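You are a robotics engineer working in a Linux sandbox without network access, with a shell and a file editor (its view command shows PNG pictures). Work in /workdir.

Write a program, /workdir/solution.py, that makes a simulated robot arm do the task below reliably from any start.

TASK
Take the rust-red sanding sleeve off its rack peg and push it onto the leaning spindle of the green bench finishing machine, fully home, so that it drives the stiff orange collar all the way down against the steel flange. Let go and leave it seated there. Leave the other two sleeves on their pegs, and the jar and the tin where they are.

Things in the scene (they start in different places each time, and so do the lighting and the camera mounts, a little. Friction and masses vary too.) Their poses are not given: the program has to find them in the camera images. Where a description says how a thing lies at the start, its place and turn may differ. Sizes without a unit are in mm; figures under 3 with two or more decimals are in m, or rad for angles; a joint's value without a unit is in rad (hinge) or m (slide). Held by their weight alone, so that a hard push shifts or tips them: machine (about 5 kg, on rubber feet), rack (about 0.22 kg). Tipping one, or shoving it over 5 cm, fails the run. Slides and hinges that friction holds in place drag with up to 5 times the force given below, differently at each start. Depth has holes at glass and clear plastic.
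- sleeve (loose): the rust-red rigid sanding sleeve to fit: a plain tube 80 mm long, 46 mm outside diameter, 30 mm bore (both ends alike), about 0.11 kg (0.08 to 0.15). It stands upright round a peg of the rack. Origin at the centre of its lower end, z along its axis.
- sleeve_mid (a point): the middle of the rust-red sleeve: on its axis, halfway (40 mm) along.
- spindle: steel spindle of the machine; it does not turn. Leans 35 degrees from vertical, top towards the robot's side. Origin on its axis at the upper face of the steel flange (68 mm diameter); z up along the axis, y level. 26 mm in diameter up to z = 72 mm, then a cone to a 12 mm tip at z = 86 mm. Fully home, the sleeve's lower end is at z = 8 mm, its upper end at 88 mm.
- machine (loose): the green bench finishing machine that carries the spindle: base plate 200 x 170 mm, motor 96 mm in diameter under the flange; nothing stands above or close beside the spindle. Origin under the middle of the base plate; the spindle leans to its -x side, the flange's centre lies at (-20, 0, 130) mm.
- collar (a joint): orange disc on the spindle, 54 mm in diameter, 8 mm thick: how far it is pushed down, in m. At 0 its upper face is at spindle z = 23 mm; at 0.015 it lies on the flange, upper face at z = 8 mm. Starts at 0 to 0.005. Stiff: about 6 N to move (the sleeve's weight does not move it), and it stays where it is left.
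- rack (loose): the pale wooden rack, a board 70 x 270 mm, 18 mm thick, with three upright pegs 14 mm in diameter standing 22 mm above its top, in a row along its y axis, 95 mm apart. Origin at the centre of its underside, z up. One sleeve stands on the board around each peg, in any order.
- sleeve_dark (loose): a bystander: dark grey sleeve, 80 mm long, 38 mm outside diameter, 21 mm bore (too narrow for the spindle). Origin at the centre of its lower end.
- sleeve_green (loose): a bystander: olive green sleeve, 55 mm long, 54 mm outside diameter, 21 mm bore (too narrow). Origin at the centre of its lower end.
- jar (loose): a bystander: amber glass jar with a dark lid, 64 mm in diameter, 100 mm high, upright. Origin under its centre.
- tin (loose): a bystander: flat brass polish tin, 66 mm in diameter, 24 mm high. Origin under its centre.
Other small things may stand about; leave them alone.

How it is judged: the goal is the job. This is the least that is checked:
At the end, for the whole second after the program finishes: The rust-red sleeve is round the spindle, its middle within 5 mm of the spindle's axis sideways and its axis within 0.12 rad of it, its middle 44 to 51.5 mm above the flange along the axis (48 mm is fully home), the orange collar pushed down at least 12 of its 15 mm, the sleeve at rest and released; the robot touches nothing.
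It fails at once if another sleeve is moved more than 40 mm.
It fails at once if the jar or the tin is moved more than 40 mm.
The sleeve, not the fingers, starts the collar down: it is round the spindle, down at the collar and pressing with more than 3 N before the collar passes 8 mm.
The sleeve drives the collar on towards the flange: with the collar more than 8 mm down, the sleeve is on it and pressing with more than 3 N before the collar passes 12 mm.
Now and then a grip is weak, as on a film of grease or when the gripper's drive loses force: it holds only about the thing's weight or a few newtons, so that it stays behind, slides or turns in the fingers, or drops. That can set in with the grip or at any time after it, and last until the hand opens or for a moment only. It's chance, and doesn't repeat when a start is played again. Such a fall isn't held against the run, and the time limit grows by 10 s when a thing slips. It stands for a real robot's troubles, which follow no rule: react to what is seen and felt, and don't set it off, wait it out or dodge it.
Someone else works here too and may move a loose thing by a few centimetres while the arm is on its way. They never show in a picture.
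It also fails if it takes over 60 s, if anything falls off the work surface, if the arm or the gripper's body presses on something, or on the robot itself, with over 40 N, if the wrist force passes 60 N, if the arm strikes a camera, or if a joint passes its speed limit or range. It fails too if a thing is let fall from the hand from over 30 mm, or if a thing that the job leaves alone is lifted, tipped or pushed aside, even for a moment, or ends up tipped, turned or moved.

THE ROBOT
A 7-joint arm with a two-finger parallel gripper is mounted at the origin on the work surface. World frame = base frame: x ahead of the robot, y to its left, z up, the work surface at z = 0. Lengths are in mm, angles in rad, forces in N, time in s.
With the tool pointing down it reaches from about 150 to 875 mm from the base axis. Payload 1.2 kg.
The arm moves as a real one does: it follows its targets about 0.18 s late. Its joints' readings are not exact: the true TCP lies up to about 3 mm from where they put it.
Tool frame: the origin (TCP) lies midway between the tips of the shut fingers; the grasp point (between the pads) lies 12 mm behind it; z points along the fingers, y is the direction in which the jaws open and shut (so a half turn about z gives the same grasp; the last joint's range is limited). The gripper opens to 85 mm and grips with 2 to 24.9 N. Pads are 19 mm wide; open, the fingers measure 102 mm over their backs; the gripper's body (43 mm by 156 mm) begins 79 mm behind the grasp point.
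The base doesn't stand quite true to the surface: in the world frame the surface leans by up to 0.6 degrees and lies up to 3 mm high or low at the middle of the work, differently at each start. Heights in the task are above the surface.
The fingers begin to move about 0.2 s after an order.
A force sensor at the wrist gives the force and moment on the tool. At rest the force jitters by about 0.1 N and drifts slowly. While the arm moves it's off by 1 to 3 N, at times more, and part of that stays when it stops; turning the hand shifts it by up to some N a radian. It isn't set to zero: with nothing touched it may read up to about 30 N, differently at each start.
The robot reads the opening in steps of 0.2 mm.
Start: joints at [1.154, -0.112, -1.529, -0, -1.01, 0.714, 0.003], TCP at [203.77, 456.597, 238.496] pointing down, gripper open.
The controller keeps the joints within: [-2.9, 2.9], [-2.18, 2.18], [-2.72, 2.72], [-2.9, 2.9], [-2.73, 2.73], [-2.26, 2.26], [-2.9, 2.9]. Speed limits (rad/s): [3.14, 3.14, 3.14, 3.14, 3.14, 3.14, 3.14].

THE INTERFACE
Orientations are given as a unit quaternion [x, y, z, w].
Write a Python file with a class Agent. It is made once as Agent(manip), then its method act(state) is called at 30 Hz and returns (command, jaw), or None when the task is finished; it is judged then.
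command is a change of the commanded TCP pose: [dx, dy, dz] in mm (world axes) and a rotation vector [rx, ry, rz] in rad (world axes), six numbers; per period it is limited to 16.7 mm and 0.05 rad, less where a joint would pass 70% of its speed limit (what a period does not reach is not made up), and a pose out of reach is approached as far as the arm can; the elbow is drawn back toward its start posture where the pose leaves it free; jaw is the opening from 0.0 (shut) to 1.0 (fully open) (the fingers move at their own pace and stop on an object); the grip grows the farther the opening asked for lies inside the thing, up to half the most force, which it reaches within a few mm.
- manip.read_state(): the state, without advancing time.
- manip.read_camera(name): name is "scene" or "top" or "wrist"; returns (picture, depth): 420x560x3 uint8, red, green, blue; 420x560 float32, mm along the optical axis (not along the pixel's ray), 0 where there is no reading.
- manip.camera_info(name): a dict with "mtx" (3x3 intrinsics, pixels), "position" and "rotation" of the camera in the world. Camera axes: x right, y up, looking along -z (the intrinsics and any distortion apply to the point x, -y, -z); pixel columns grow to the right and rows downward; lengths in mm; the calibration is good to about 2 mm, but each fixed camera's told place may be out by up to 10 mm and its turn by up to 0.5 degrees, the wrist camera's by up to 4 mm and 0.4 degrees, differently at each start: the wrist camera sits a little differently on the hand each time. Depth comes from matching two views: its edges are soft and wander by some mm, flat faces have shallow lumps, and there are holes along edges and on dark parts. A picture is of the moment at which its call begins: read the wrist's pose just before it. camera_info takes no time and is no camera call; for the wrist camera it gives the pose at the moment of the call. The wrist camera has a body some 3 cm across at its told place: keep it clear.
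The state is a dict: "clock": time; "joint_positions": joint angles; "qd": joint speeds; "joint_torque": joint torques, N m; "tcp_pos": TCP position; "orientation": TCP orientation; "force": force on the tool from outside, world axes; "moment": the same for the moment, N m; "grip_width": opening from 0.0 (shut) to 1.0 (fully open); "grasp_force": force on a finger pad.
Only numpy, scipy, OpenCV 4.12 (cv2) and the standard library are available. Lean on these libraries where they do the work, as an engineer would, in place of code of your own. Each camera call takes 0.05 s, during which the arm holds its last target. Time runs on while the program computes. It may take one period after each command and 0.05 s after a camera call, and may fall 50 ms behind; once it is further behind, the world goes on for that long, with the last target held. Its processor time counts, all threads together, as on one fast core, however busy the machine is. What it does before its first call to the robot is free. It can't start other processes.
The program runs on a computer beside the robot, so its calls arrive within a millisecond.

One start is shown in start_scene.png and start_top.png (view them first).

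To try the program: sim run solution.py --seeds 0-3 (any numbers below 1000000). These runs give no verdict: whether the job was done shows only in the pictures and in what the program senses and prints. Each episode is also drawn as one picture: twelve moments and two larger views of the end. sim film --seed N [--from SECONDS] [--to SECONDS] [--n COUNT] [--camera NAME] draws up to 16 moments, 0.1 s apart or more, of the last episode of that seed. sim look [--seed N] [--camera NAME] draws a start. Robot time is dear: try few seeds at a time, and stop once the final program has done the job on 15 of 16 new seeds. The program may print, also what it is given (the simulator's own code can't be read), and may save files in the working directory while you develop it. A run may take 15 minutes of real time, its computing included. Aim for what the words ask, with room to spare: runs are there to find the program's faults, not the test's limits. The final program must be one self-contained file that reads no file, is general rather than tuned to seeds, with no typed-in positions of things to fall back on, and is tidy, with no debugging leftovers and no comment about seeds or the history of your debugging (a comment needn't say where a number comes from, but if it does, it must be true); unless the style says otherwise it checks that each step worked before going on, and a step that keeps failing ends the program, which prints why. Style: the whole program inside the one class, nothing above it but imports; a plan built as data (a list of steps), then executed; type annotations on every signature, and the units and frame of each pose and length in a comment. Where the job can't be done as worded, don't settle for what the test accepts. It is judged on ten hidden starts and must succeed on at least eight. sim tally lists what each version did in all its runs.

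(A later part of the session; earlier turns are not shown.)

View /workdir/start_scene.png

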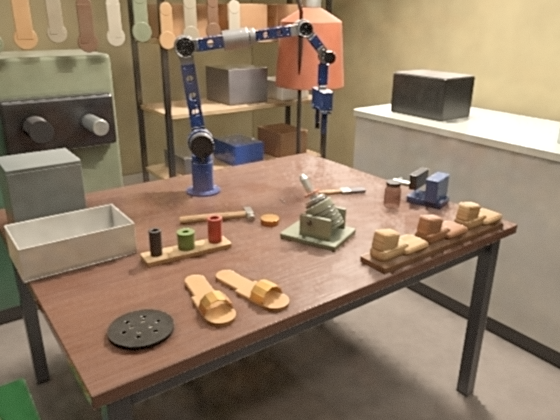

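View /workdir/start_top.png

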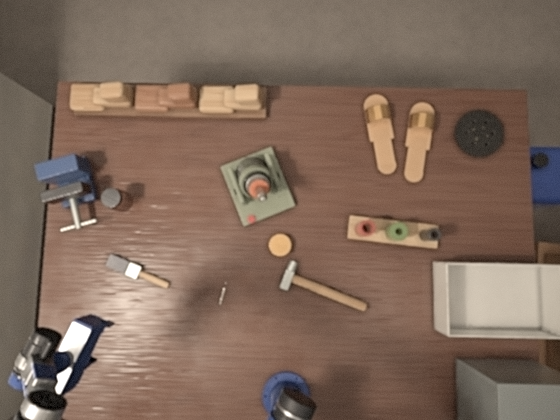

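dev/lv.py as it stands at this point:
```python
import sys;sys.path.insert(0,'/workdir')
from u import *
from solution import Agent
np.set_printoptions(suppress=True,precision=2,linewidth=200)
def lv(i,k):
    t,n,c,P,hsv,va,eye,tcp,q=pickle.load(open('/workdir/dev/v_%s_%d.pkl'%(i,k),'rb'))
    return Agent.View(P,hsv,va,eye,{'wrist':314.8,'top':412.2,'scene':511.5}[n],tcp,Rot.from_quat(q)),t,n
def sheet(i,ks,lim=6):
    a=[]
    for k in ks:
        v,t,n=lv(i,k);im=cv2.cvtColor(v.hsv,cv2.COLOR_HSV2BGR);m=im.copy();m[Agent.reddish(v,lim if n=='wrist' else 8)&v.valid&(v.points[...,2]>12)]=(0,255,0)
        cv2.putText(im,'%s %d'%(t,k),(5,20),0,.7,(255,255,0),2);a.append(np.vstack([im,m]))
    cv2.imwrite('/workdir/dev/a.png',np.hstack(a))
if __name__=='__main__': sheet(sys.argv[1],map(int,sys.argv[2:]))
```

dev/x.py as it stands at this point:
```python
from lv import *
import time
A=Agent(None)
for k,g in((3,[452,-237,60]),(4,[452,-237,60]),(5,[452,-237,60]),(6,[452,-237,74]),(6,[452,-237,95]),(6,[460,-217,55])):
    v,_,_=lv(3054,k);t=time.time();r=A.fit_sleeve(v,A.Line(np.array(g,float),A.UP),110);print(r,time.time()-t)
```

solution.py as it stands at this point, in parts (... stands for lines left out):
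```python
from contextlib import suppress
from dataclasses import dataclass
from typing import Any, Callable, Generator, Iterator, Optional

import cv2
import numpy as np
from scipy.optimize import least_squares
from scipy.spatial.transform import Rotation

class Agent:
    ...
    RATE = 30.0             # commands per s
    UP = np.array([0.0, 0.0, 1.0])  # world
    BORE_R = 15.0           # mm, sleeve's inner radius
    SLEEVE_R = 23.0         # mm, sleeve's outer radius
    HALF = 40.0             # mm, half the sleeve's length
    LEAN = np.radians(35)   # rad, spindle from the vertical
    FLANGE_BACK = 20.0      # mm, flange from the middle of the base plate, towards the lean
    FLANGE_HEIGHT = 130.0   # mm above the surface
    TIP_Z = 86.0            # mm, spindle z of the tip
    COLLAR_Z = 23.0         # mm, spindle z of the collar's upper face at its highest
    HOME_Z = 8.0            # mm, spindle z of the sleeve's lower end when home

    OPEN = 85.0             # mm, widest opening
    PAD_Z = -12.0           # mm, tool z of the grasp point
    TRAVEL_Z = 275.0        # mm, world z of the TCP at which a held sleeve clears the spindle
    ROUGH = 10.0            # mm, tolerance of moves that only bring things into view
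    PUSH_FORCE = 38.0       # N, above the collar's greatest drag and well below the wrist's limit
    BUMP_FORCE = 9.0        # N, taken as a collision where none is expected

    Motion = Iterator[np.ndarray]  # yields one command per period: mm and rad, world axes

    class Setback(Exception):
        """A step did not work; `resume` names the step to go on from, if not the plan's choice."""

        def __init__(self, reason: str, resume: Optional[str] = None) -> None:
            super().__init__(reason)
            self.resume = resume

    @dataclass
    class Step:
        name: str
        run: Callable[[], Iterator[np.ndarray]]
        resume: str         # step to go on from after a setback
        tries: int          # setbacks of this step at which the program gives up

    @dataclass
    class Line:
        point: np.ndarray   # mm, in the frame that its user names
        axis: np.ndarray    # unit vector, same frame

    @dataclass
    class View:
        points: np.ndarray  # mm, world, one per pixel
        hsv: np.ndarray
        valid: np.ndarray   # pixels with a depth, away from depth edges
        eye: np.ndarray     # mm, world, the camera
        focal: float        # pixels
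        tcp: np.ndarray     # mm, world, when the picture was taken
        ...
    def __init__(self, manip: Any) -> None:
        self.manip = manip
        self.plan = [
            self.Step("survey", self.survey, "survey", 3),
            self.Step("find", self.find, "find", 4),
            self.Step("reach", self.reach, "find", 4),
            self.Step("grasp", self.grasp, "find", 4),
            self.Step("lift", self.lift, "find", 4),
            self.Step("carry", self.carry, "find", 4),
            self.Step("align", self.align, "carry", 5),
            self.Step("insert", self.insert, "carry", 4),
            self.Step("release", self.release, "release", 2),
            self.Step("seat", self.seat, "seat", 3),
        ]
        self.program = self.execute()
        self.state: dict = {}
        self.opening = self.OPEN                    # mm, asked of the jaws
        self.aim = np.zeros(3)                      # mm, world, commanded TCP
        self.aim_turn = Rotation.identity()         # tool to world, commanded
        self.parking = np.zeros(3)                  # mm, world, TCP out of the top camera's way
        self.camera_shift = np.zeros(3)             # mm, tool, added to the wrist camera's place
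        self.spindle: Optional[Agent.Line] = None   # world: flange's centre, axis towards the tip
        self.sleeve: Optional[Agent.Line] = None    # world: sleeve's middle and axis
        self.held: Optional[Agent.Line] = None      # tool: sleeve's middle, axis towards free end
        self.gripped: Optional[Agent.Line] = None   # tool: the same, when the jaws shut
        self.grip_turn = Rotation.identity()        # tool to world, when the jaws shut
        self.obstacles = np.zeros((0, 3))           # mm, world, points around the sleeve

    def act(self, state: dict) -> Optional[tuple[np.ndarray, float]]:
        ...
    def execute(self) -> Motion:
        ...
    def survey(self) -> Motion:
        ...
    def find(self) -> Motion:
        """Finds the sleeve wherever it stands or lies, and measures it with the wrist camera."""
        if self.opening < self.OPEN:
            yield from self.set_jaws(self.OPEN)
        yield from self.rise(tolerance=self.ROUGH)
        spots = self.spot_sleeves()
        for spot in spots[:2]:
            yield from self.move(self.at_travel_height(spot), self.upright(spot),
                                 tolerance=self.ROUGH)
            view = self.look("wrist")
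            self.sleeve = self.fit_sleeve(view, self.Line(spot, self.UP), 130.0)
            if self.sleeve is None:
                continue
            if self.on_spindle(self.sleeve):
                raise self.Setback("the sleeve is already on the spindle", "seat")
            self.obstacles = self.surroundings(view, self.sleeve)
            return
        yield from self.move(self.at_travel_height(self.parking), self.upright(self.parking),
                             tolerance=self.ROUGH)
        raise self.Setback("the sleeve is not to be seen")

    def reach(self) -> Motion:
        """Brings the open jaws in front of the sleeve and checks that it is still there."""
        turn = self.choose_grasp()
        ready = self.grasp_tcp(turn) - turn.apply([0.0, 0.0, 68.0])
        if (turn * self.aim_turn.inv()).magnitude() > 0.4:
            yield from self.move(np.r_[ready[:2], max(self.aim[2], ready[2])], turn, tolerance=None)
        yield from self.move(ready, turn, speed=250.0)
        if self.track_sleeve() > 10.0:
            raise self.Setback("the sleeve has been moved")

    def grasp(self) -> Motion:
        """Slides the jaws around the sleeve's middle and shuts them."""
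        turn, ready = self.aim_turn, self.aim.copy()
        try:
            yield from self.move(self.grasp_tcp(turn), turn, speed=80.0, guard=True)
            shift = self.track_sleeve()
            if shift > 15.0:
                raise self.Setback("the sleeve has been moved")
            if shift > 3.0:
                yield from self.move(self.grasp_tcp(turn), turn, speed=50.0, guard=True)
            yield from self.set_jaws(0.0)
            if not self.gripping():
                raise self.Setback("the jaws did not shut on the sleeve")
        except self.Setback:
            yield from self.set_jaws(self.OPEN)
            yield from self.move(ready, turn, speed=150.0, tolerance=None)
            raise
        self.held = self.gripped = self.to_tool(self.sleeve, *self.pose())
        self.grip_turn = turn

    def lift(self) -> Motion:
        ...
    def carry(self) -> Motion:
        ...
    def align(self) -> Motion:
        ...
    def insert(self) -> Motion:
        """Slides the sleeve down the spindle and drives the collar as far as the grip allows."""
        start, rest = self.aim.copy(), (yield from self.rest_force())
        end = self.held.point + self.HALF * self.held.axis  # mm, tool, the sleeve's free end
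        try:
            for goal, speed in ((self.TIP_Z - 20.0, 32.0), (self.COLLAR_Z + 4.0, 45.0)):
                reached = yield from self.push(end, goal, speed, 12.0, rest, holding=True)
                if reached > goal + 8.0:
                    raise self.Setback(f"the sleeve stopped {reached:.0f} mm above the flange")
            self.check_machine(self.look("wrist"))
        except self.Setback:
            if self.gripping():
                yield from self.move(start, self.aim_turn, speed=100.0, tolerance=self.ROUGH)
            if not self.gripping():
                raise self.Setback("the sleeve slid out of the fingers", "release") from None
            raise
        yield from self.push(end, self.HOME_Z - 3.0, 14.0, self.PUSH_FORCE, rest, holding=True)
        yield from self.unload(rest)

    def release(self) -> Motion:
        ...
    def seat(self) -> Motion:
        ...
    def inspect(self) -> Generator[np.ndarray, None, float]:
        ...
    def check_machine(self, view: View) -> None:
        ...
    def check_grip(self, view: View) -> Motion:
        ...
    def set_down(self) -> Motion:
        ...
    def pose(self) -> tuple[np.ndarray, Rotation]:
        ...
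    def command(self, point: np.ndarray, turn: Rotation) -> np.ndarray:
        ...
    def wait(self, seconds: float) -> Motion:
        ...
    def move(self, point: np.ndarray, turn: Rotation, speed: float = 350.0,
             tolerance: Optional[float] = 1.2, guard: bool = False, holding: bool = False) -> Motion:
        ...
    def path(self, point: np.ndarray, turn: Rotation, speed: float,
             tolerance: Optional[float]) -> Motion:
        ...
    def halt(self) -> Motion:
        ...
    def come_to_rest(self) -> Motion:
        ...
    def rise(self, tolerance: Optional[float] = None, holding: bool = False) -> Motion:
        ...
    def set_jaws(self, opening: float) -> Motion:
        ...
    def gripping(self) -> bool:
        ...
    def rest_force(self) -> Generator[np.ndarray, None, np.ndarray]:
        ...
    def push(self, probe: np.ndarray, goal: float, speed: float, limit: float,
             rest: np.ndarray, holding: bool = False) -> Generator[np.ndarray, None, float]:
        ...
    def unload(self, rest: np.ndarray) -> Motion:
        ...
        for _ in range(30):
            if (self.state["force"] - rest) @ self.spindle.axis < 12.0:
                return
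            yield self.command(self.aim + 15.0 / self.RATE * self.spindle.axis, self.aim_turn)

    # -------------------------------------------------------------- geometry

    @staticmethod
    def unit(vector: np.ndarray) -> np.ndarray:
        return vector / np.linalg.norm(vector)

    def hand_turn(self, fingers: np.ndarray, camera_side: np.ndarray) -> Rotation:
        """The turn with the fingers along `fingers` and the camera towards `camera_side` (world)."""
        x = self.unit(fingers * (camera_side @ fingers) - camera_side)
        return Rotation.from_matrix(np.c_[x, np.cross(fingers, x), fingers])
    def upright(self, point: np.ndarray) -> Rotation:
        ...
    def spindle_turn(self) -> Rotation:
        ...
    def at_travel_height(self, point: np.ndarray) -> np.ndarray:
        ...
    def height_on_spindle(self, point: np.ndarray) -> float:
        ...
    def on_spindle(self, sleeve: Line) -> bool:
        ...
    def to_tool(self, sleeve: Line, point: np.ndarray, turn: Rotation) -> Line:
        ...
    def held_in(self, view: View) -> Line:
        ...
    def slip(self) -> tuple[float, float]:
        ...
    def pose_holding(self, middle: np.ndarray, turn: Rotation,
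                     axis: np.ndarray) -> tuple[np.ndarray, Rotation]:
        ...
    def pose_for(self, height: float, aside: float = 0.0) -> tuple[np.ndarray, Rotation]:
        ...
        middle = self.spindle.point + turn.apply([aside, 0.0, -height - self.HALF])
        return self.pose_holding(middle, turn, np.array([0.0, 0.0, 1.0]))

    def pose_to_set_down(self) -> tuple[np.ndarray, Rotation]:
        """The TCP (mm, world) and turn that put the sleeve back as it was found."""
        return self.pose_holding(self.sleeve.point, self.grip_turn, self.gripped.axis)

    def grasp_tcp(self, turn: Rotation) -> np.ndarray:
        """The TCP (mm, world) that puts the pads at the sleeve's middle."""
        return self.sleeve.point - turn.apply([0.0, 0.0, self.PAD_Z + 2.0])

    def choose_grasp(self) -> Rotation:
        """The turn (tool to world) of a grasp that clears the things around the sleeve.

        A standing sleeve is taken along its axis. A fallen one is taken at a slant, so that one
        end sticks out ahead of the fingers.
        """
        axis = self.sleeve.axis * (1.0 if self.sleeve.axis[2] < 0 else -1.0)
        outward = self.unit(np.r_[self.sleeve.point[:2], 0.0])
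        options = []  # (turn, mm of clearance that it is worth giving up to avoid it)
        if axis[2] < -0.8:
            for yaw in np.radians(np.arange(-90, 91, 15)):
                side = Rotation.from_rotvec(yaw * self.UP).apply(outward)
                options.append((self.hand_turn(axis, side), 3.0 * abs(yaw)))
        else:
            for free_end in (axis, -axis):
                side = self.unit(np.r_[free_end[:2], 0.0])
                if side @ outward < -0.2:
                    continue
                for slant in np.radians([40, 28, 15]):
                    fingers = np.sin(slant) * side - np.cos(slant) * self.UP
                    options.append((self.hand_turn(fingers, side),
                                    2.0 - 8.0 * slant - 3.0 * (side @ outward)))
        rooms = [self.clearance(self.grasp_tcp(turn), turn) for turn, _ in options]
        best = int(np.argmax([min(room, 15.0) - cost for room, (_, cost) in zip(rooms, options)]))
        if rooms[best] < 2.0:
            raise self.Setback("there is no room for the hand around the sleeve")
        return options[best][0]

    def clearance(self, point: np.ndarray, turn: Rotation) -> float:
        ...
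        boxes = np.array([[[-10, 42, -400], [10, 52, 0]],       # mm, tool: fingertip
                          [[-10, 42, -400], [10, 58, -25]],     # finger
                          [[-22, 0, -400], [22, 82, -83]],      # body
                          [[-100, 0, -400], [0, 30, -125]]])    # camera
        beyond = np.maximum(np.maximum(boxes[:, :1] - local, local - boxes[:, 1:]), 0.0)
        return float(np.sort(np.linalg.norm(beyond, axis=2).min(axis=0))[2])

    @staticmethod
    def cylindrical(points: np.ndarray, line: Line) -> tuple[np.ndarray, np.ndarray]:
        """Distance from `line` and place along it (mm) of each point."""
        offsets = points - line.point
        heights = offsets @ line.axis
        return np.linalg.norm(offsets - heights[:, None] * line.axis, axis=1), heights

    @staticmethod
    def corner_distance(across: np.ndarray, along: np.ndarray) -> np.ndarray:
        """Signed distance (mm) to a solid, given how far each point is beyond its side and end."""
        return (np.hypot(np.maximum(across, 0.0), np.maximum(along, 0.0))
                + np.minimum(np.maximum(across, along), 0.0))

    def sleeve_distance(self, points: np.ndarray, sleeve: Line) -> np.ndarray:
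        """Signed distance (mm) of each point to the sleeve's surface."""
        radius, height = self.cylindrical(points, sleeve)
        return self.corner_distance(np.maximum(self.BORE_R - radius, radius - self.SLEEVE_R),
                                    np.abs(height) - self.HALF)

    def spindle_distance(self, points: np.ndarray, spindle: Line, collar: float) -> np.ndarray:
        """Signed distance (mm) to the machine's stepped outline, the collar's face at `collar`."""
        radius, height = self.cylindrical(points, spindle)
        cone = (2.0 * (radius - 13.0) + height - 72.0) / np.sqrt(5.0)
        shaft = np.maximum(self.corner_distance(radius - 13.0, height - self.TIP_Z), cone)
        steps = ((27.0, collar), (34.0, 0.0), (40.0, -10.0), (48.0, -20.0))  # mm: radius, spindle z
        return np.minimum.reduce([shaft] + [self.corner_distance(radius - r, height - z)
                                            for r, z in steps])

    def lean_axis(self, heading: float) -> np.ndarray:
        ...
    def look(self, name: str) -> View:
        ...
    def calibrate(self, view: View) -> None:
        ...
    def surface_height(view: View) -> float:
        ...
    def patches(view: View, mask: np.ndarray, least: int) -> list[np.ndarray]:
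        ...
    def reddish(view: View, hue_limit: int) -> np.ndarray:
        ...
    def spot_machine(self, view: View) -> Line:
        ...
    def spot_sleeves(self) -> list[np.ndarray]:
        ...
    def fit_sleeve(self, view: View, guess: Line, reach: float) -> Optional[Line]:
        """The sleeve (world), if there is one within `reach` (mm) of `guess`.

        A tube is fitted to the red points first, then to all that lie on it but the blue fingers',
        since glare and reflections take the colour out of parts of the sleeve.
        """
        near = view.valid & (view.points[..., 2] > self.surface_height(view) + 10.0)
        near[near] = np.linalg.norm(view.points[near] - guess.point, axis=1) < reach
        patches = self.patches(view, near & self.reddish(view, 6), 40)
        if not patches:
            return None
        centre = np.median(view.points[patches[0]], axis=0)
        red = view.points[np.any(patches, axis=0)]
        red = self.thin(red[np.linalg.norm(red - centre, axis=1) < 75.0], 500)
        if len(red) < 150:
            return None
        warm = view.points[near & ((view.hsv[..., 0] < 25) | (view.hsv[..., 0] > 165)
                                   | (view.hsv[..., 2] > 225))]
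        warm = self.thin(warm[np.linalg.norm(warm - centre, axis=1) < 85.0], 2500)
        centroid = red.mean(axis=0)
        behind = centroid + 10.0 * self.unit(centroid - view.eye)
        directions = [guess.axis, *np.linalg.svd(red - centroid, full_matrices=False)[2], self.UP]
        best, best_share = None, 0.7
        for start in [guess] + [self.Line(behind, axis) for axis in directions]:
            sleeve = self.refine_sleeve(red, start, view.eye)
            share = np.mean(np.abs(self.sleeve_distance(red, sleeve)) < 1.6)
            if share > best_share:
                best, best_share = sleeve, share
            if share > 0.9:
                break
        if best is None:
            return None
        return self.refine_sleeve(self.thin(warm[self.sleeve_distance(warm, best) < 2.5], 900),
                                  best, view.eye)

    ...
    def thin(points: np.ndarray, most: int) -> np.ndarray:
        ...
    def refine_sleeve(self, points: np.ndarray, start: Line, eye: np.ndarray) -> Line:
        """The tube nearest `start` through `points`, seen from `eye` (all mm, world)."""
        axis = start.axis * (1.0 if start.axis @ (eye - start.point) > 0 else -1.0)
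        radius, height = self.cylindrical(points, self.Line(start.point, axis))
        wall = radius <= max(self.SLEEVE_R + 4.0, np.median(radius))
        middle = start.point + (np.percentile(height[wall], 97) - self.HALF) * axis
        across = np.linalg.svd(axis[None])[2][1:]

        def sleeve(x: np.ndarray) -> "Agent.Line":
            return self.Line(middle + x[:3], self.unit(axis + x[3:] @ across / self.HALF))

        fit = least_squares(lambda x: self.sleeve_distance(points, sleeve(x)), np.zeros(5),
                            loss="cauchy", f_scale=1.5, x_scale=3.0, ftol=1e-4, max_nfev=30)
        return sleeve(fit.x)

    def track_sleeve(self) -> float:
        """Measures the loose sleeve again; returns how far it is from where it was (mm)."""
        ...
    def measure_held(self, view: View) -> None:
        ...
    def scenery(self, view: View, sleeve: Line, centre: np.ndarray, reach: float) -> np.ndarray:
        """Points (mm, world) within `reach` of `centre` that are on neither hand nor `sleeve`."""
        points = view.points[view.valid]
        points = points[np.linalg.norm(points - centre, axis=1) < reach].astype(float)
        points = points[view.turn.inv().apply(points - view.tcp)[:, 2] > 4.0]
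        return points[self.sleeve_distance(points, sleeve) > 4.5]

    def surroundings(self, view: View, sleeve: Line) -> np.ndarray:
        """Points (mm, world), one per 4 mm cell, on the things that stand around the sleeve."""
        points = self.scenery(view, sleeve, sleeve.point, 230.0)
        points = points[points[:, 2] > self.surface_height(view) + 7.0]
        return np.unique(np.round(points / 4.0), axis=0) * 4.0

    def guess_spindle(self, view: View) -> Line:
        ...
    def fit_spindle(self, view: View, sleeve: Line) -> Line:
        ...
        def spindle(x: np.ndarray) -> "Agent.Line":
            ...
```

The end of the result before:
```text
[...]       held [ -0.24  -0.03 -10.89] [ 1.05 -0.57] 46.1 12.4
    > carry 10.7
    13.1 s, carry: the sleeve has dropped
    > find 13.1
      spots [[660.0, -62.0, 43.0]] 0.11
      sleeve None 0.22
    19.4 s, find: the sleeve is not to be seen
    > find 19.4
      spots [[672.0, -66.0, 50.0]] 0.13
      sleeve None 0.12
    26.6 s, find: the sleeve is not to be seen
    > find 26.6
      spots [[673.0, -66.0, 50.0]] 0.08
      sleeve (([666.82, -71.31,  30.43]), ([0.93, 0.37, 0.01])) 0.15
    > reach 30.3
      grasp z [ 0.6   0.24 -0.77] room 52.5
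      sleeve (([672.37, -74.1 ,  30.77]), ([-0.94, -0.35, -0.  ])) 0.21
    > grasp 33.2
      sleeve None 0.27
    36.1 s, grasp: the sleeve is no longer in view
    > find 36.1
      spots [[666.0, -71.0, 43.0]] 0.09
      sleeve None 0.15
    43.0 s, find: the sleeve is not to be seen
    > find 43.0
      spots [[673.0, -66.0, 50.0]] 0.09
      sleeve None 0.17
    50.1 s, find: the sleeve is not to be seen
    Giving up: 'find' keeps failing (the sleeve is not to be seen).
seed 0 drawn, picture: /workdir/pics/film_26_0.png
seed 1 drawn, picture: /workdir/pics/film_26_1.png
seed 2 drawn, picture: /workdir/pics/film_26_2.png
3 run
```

```bash
cd /workdir; cat > dev/x.py <<'E'
from lv import *
out=[]
for i in (4748,1391,354):
    for k in range(len(glob.glob('dev/v_%d_*'%i))):
        v,t,n=lv(i,k)
        if n=='wrist': print(i,k,t,v.tcp.round(),end='; ')
    print()
E
python3 dev/x.py; python3 - <<'E'
import sys;sys.path.insert(0,'dev')
from lv import *
r=[]
for i,k in ((4748,[12,16]),(1391,[12,16]),(354,[12,20]),(354,[21,22])):
    sheet(i,k);r.append(cv2.imread('dev/a.png'))
cv2.imwrite('dev/a.png',cv2.resize(np.vstack([np.hstack(r[:2]),np.hstack(r[2:])]),None,fx=.85,fy=.85))
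E
```

View /workdir/dev/a.png

```text
4748 0 survey [200. 455. 234.]; 4748 4 find [204. 456. 279.]; 4748 5 find [ 429. -338.  280.]; 4748 6 reach [ 408. -338.  118.]; 4748 7 grasp [ 410. -338.   50.]; 4748 8 lift [ 410. -337.   81.]; 4748 11 find [453. 172. 277.]; 4748 12 find [470. 161. 274.]; 4748 15 find [470. 161. 274.]; 4748 16 find [476. 160. 274.]; 4748 19 find [200. 455. 274.]; 4748 20 find [462. 161. 274.]; 4748 23 find [200. 455. 274.]; 4748 24 find [461. 162. 274.]; 4748 27 find [461. 162. 274.]; 4748 28 find [475. 159. 274.]; 4748 31 find [200. 455. 274.]; 4748 32 find [462. 160. 274.]; 
1391 0 survey [200. 455. 234.]; 1391 4 find [204. 456. 279.]; 1391 5 find [ 468. -194.  280.]; 1391 6 reach [ 448. -189.  117.]; 1391 7 grasp [ 448. -189.   49.]; 1391 8 lift [ 448. -188.   80.]; 1391 11 find [425. -64. 273.]; 1391 12 find [381. -61. 274.]; 1391 15 find [200. 455. 274.]; 1391 16 find [366. -43. 274.]; 1391 19 find [200. 455. 274.]; 1391 20 find [368. -44. 274.]; 1391 23 find [200. 455. 274.]; 1391 24 find [368. -46. 274.]; 
354 0 survey [201. 455. 234.]; 354 4 find [204. 456. 279.]; 354 5 find [ 615. -233.  280.]; 354 6 reach [ 601. -234.  113.]; 354 7 grasp [ 603. -235.   46.]; 354 8 lift [ 603. -234.   77.]; 354 11 find [429.  33. 274.]; 354 12 find [660. -60. 274.]; 354 15 find [201. 454. 274.]; 354 16 find [672. -61. 274.]; 354 19 find [201. 454. 274.]; 354 20 find [672. -62. 274.]; 354 21 reach [632. -85.  75.]; 354 22 grasp [678. -72.  23.]; 354 25 find [631. -84. 273.]; 354 26 find [666. -70. 275.]; 354 29 find [201. 454. 274.]; 354 30 find [673. -62. 274.];
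```

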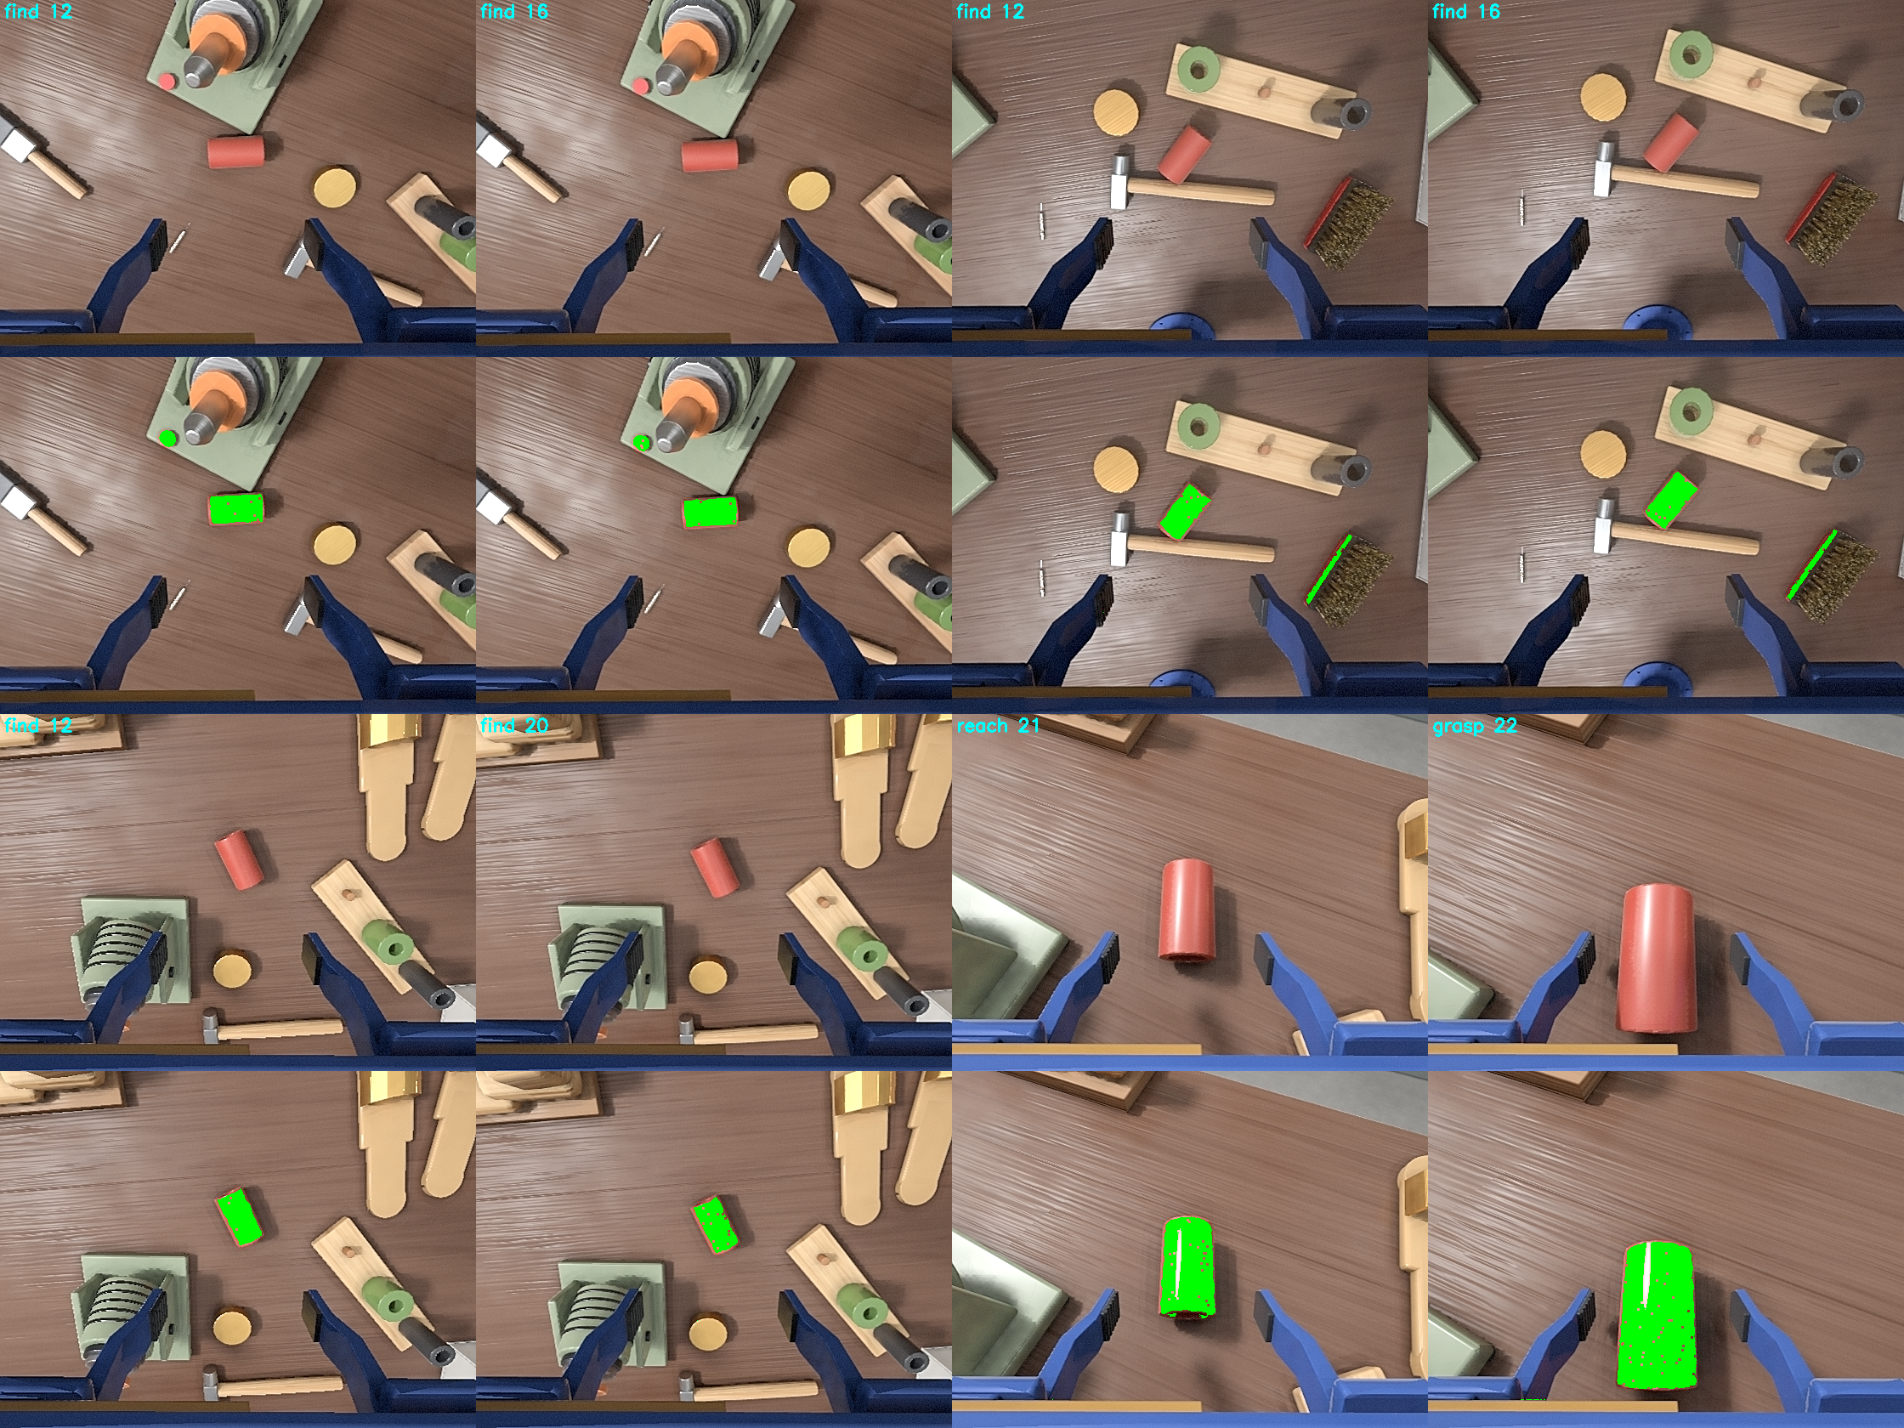

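```bash
cd /workdir; cat > dev/ed.py <<'E'
s=open('/workdir/solution.py').read()
def rep(a,b):
    global s
    assert s.count(a)==1,(s.count(a),a); s=s.replace(a,b)
def between(a,b,new):
    global s
    i=s.index(a);j=s.index(b,i);s=s[:i]+new+s[j:]
def save(): open('/workdir/solution.py','w').write(s)
E
python3 - <<'E'
exec(open('dev/ed.py').read())
between("    def sleeve_distance","    def spindle_distance",'''    def sleeve_distance(self, points: np.ndarray, sleeve: Line, eye: np.ndarray) -> np.ndarray:
        """Signed distance (mm) of each point to the sleeve's surface as seen from `eye` (mm).

        On the side that faces the eye the bore's wall is hidden, so the tube counts as solid there.
        """
        radius, height = self.cylindrical(points, sleeve)
        outward = points - sleeve.point - height[:, None] * sleeve.axis
        facing = np.sum(outward * (eye - points), axis=1) / (
            (radius + 1e-6) * np.linalg.norm(eye - sleeve.point))
        bore = self.BORE_R * np.clip(1.0 - 4.0 * facing, 0.0, 1.0)
        return self.corner_distance(np.maximum(bore - radius, radius - self.SLEEVE_R),
                                    np.abs(height) - self.HALF)

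''')
rep("self.sleeve_distance(red, sleeve)","self.sleeve_distance(red, sleeve, view.eye)")
rep('''        return self.refine_sleeve(self.thin(warm[self.sleeve_distance(warm, best) < 2.5], 900),
                                  best, view.eye)''','''        on_tube = warm[np.abs(self.sleeve_distance(warm, best, view.eye)) < 2.5]
        return self.refine_sleeve(self.thin(np.vstack([on_tube, red]), 900), best, view.eye)''')
rep("self.sleeve_distance(points, sleeve(x)), np.zeros(5)","self.sleeve_distance(points, sleeve(x), eye), np.zeros(5)")
rep("self.sleeve_distance(points, sleeve) > 4.5","self.sleeve_distance(points, sleeve, view.eye) > 4.5")
rep("centroid + 10.0 * self.unit","centroid + 17.0 * self.unit")
rep("        return np.unique(np.round(points / 4.0), axis=0) * 4.0","        return points[np.unique(np.round(points / 4.0), axis=0, return_index=True)[1]]")
between("    def grasp_tcp","    @staticmethod\n    def cylindrical",'''    def grasp_tcp(self, grip: Grip) -> np.ndarray:
        """The TCP (mm, world) at which `grip` takes the sleeve."""
        return self.sleeve.point - grip.turn.apply(grip.middle)

    def grips(self) -> list[Grip]:
        """The ways to take the sleeve, the best first.

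        A standing sleeve is taken along its axis. A fallen one is taken at a slant, so that one end
        sticks out ahead of the fingers; leaning the hand sideways, a shallower hold or a narrower
        opening gets the fingers past something that it has rolled against.
        """
        axis = self.sleeve.axis * (1.0 if self.sleeve.axis[2] < 0 else -1.0)
        outward = self.unit(np.r_[self.sleeve.point[:2], 0.0])
        rated = []  # (cost, grip)
        if axis[2] < -0.8:
            fingers = -self.UP if axis[2] < -0.997 else axis
            for yaw, opening, depth in product(np.radians(np.arange(-90, 91, 15)), (self.OPEN, 62.0),
                                               (10.0, -10.0)):
                side = Rotation.from_rotvec(yaw * self.UP).apply(outward)
                rated.append((abs(yaw) - opening / 10.0 - depth / 5.0,
                              self.Grip(self.hand_turn(fingers, side), np.array([0.0, 0.0, -depth]),
                                        opening)))
        else:
            for free_end, slant, roll, shift, depth, opening in product(
                    (axis, -axis), np.radians([40, 25, 10]), np.radians([0, -10, 10, -20, 20]),
                    (0.0, 18.0, -12.0), (9.0, 4.0), (72.0, 56.0)):
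                if free_end @ outward < -0.2:
                    continue
                down = self.unit(free_end * free_end[2] - self.UP)
                down = Rotation.from_rotvec(roll * free_end).apply(down)
                turn = self.hand_turn(np.sin(slant) * free_end + np.cos(slant) * down, free_end)
                middle = turn.inv().apply(shift * free_end) - [0.0, 0.0, depth]
                rated.append((3.0 * abs(roll) + abs(shift) / 20.0 - 3.0 * slant - depth / 3.0
                              - opening / 30.0 - free_end @ outward, self.Grip(turn, middle, opening)))
        return [grip for _, grip in sorted(rated, key=lambda entry: entry[0])]

    def choose_grip(self) -> Grip:
        """The best grip that leaves the hand room, or else the one that leaves it most."""
        best, most = None, 2.0
        for grip in self.grips():
            room = self.clearance(grip, most)
            if room > most:
                best, most = grip, room
            if room > (12.0 if abs(self.sleeve.axis[2]) > 0.8 else 5.0):
                break
        if best is None:
            raise self.Setback("there is no room for the hand around the sleeve")
        return best

    def clearance(self, grip: Grip, least: float) -> float:
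        """Room (mm) around the hand as it comes in and lifts off; cut short once below `least`."""
        point, half = self.grasp_tcp(grip), grip.opening / 2.0
        boxes = np.array([[[-9.5, self.SLEEVE_R, -300], [9.5, half + 9.0, 0]],      # mm, tool: tip
                          [[-9.5, self.SLEEVE_R, -300], [9.5, half + 15.0, -25]],   # finger
                          [[-22, 0, -300], [22, 82, -83]],                          # body
                          [[-100, 0, -300], [0, 30, -125]]])                        # camera
        upward = grip.turn.inv().apply(self.UP)
        lowest = np.minimum(boxes[:, 0] * upward, boxes[:, 1] * upward)
        lowest[:, 1] = -boxes[:, 1, 1] * abs(upward[1])
        room = point[2] + lowest.sum(axis=1).min() - self.surface
        for height in (0.0, 60.0, 120.0):
            if room <= least or len(self.obstacles) < 3:
                break
            local = grip.turn.inv().apply(self.obstacles - point - height * self.UP)
            local[:, 1] = np.abs(local[:, 1])
            beyond = np.maximum(np.maximum(boxes[:, :1] - local, local - boxes[:, 1:]), 0.0)
            room = min(room, np.partition(np.linalg.norm(beyond, axis=2).min(axis=0), 1)[1])
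        return float(room)

''')
rep('''    @dataclass
    class View:''','''    @dataclass
    class Grip:
        turn: Rotation      # tool to world
        middle: np.ndarray  # mm, tool, where the sleeve's middle comes to lie
        opening: float      # mm, of the jaws on the way in

    @dataclass
    class View:''')
rep("from typing","from itertools import product\nfrom typing")
rep("    PAD_Z = -12.0           # mm, tool z of the grasp point\n","")
rep('''        self.grip_turn = Rotation.identity()        # tool to world, when the jaws shut
''','''        self.grip: Optional[Agent.Grip] = None      # how the sleeve is taken
        self.surface = 0.0                          # mm, world z of the surface near the sleeve
''')
rep("self.grip_turn, self.gripped.axis","self.grip.turn, self.gripped.axis")
rep("        self.grip_turn = turn\n","")
rep('''            self.obstacles = self.surroundings(view, self.sleeve)
''','''            self.surface = self.surface_height(view)
            self.obstacles = self.surroundings(view, self.sleeve)
''')
rep("points[:, 2] > self.surface_height(view) + 7.0","points[:, 2] > self.surface + 7.0")
rep('''        turn = self.choose_grasp()
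        ready = self.grasp_tcp(turn) - turn''','''        self.grip = self.choose_grip()
        self.opening, turn = self.grip.opening, self.grip.turn
        ready = self.grasp_tcp(self.grip) - turn''')
s=s.replace("self.grasp_tcp(turn)","self.grasp_tcp(self.grip)")
rep('''            if shift > 3.0:''','''            if shift > 2.5:''')
rep('''            yield from self.set_jaws(self.OPEN)
            yield from self.move(ready,''','''            yield from self.set_jaws(self.grip.opening)
            yield from self.move(ready,''')
rep('''        if self.opening < self.OPEN:
            yield from self.set_jaws(self.OPEN)
        yield from self.rise(tolerance=self.ROUGH)
''','''        if self.opening == 0.0:
            yield from self.set_jaws(self.grip.opening)
        yield from self.rise(tolerance=self.ROUGH)
        self.opening = self.OPEN
''')
rep('''        try:
            for goal, speed in ((self.TIP_Z - 20.0, 32.0), (self.COLLAR_Z + 4.0, 45.0)):''','''        lead = end @ self.held.axis - 10.0 * abs(self.held.axis[0])  # mm, of it over the fingertips
        lowest = max(self.HOME_Z - 3.0, self.COLLAR_Z + 3.0 - lead)  # keeps them off the collar
        try:
            for goal, speed in ((self.TIP_Z - 20.0, 32.0), (self.COLLAR_Z + 4.0, 45.0)):''')
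rep("self.push(end, self.HOME_Z - 3.0, 14.0,","self.push(end, lowest, 14.0,")
save()
h=open('dev/hook.py').read()
i=h.index("    def choose_grasp")
h=h[:i]+'''    def choose_grip(s):
        t=_t.process_time();r=super().choose_grip(); print('  grip z',r.turn.apply([0,0,1]),'y',r.turn.apply([0,1,0]),r.middle,r.opening,'room %.1f'%s.clearance(r,0),round(_t.process_time()-t,2)); return r
'''
open('dev/hook.py','w').write(h)
E
cat > dev/x.py <<'E'
from lv import *
import time
A=Agent(None)
for i,ks,g in((4748,(5,6,7),[410,-338,60]),(4748,(12,16,20,24),[470,160,48]),(1391,(12,16,20),[370,-50,45]),(354,(12,16,20,21,22),[665,-70,45])):
  for k in ks:
    v,_,_=lv(i,k);t=time.time();r=A.sleeve=A.fit_sleeve(v,A.Line(np.array(g,float),A.UP),110);print(i,k,r,round(time.time()-t,2))
    if r is None: continue
    A.surface=A.surface_height(v);A.obstacles=A.surroundings(v,r);t=time.time()
    try: r=A.choose_grip();print('     z',r.turn.apply([0,0,1]),'y',r.turn.apply([0,1,0]),r.middle,r.opening,'room %.1f'%A.clearance(r,0),round(time.time()-t,2),len(A.obstacles),A.surface)
    except A.Setback as e: print(e,time.time()-t)
E
python3 dev/x.py
```

```text
4748 5 Agent.Line(point=array([ 410.13, -337.33,   60.5 ]), axis=array([-0.02,  0.  ,  1.  ])) 0.08
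     z [ 0.  0. -1.] y [0.64 0.77 0.  ] [  0.   0. -10.] 85.0 room 16.9 0.02 2003 3.8988070487976074
4748 6 Agent.Line(point=array([ 410.09, -338.04,   60.03]), axis=array([-0.01, -0.01,  1.  ])) 0.04
     z [ 0.  0. -1.] y [0.64 0.77 0.  ] [  0.   0. -10.] 85.0 room 15.2 0.02 3632 2.832585096359253
4748 7 Agent.Line(point=array([ 409.7 , -338.56,   59.7 ]), axis=array([-0.01, -0.01,  1.  ])) 0.04
     z [ 0.  0. -1.] y [0.64 0.77 0.  ] [  0.   0. -10.] 85.0 room 21.9 0.02 1624 2.090912103652954
4748 12 Agent.Line(point=array([472.88, 155.28,  27.94]), axis=array([-0.38,  0.93,  0.01])) 0.08
     z [ 0.24 -0.59 -0.77] y [0.93 0.38 0.  ] [-13.79   0.     2.57] 56.0 room 5.1 0.17 2706 6.182162284851074
4748 16 Agent.Line(point=array([473.17, 155.05,  27.81]), axis=array([-0.38,  0.92,  0.01])) 0.07
     z [ 0.06 -0.15 -0.99] y [0.92 0.38 0.  ] [-17.73   0.    -5.87] 56.0 room 5.8 0.19 2766 6.114423751831055
4748 20 Agent.Line(point=array([472.59, 155.77,  27.74]), axis=array([-0.38,  0.93,  0.01])) 0.09
     z [ 0.16 -0.38 -0.91] y [0.93 0.38 0.  ] [-16.31   0.    -1.39] 56.0 room 5.3 0.18 2605 6.153631210327148
4748 24 Agent.Line(point=array([472.69, 155.61,  27.76]), axis=array([-0.37,  0.93,  0.01])) 0.13
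     z [ 0.24 -0.59 -0.77] y [0.93 0.37 0.  ] [-13.79   0.     2.57] 56.0 room 5.7 0.16 2549 6.139495849609375
1391 12 Agent.Line(point=array([374.92, -60.51,  24.88]), axis=array([ 0.7 , -0.71, -0.01])) 0.15
     z [ 0.45 -0.45 -0.77] y [ 0.71  0.7  -0.  ] [ 0.  0. -9.] 72.0 room 8.6 0.08 2844 2.802698850631714
1391 16 Agent.Line(point=array([374.52, -60.5 ,  24.84]), axis=array([ 0.7 , -0.71, -0.02])) 0.15
     z [ 0.44 -0.45 -0.78] y [0.71 0.7  0.  ] [ 0.  0. -9.] 72.0 room 8.8 0.08 2903 3.0204997062683105
1391 20 Agent.Line(point=array([374.82, -60.45,  24.78]), axis=array([ 0.7 , -0.72, -0.01])) 0.11
     z [ 0.44 -0.45 -0.77] y [ 0.72  0.7  -0.  ] [ 0.  0. -9.] 72.0 room 8.8 0.08 2881 2.9626965522766113
354 12 Agent.Line(point=array([667.48, -71.56,  21.42]), axis=array([0.93, 0.36, 0.01])) 0.12
     z [ 0.61  0.23 -0.76] y [-0.36  0.93 -0.  ] [ 0.  0. -9.] 72.0 room 8.6 0.08 2492 -0.1858227401971817
354 16 Agent.Line(point=array([667.77, -71.31,  21.55]), axis=array([0.94, 0.35, 0.01])) 0.1
     z [ 0.61  0.23 -0.76] y [-0.35  0.94  0.  ] [ 0.  0. -9.] 72.0 room 8.8 0.08 2413 -0.23157531023025513
354 20 Agent.Line(point=array([667.96, -71.2 ,  21.5 ]), axis=array([0.94, 0.35, 0.01])) 0.12
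     z [ 0.61  0.23 -0.76] y [-0.35  0.94  0.  ] [ 0.  0. -9.] 72.0 room 8.7 0.08 2404 -0.23388385772705078
354 21 Agent.Line(point=array([670.65, -71.35,  22.59]), axis=array([-0.94, -0.35, -0.01])) 0.11
     z [ 0.61  0.23 -0.76] y [-0.35  0.94  0.  ] [ 0.  0. -9.] 72.0 room 8.9 0.08 1182 0.6624112725257874
354 22 Agent.Line(point=array([671.02, -71.05,  22.45]), axis=array([-0.94, -0.35, -0.01])) 0.1
     z [ 0.61  0.23 -0.76] y [-0.35  0.94 -0.  ] [ 0.  0. -9.] 72.0 room 8.9 0.06 43 0.5417259931564331
```

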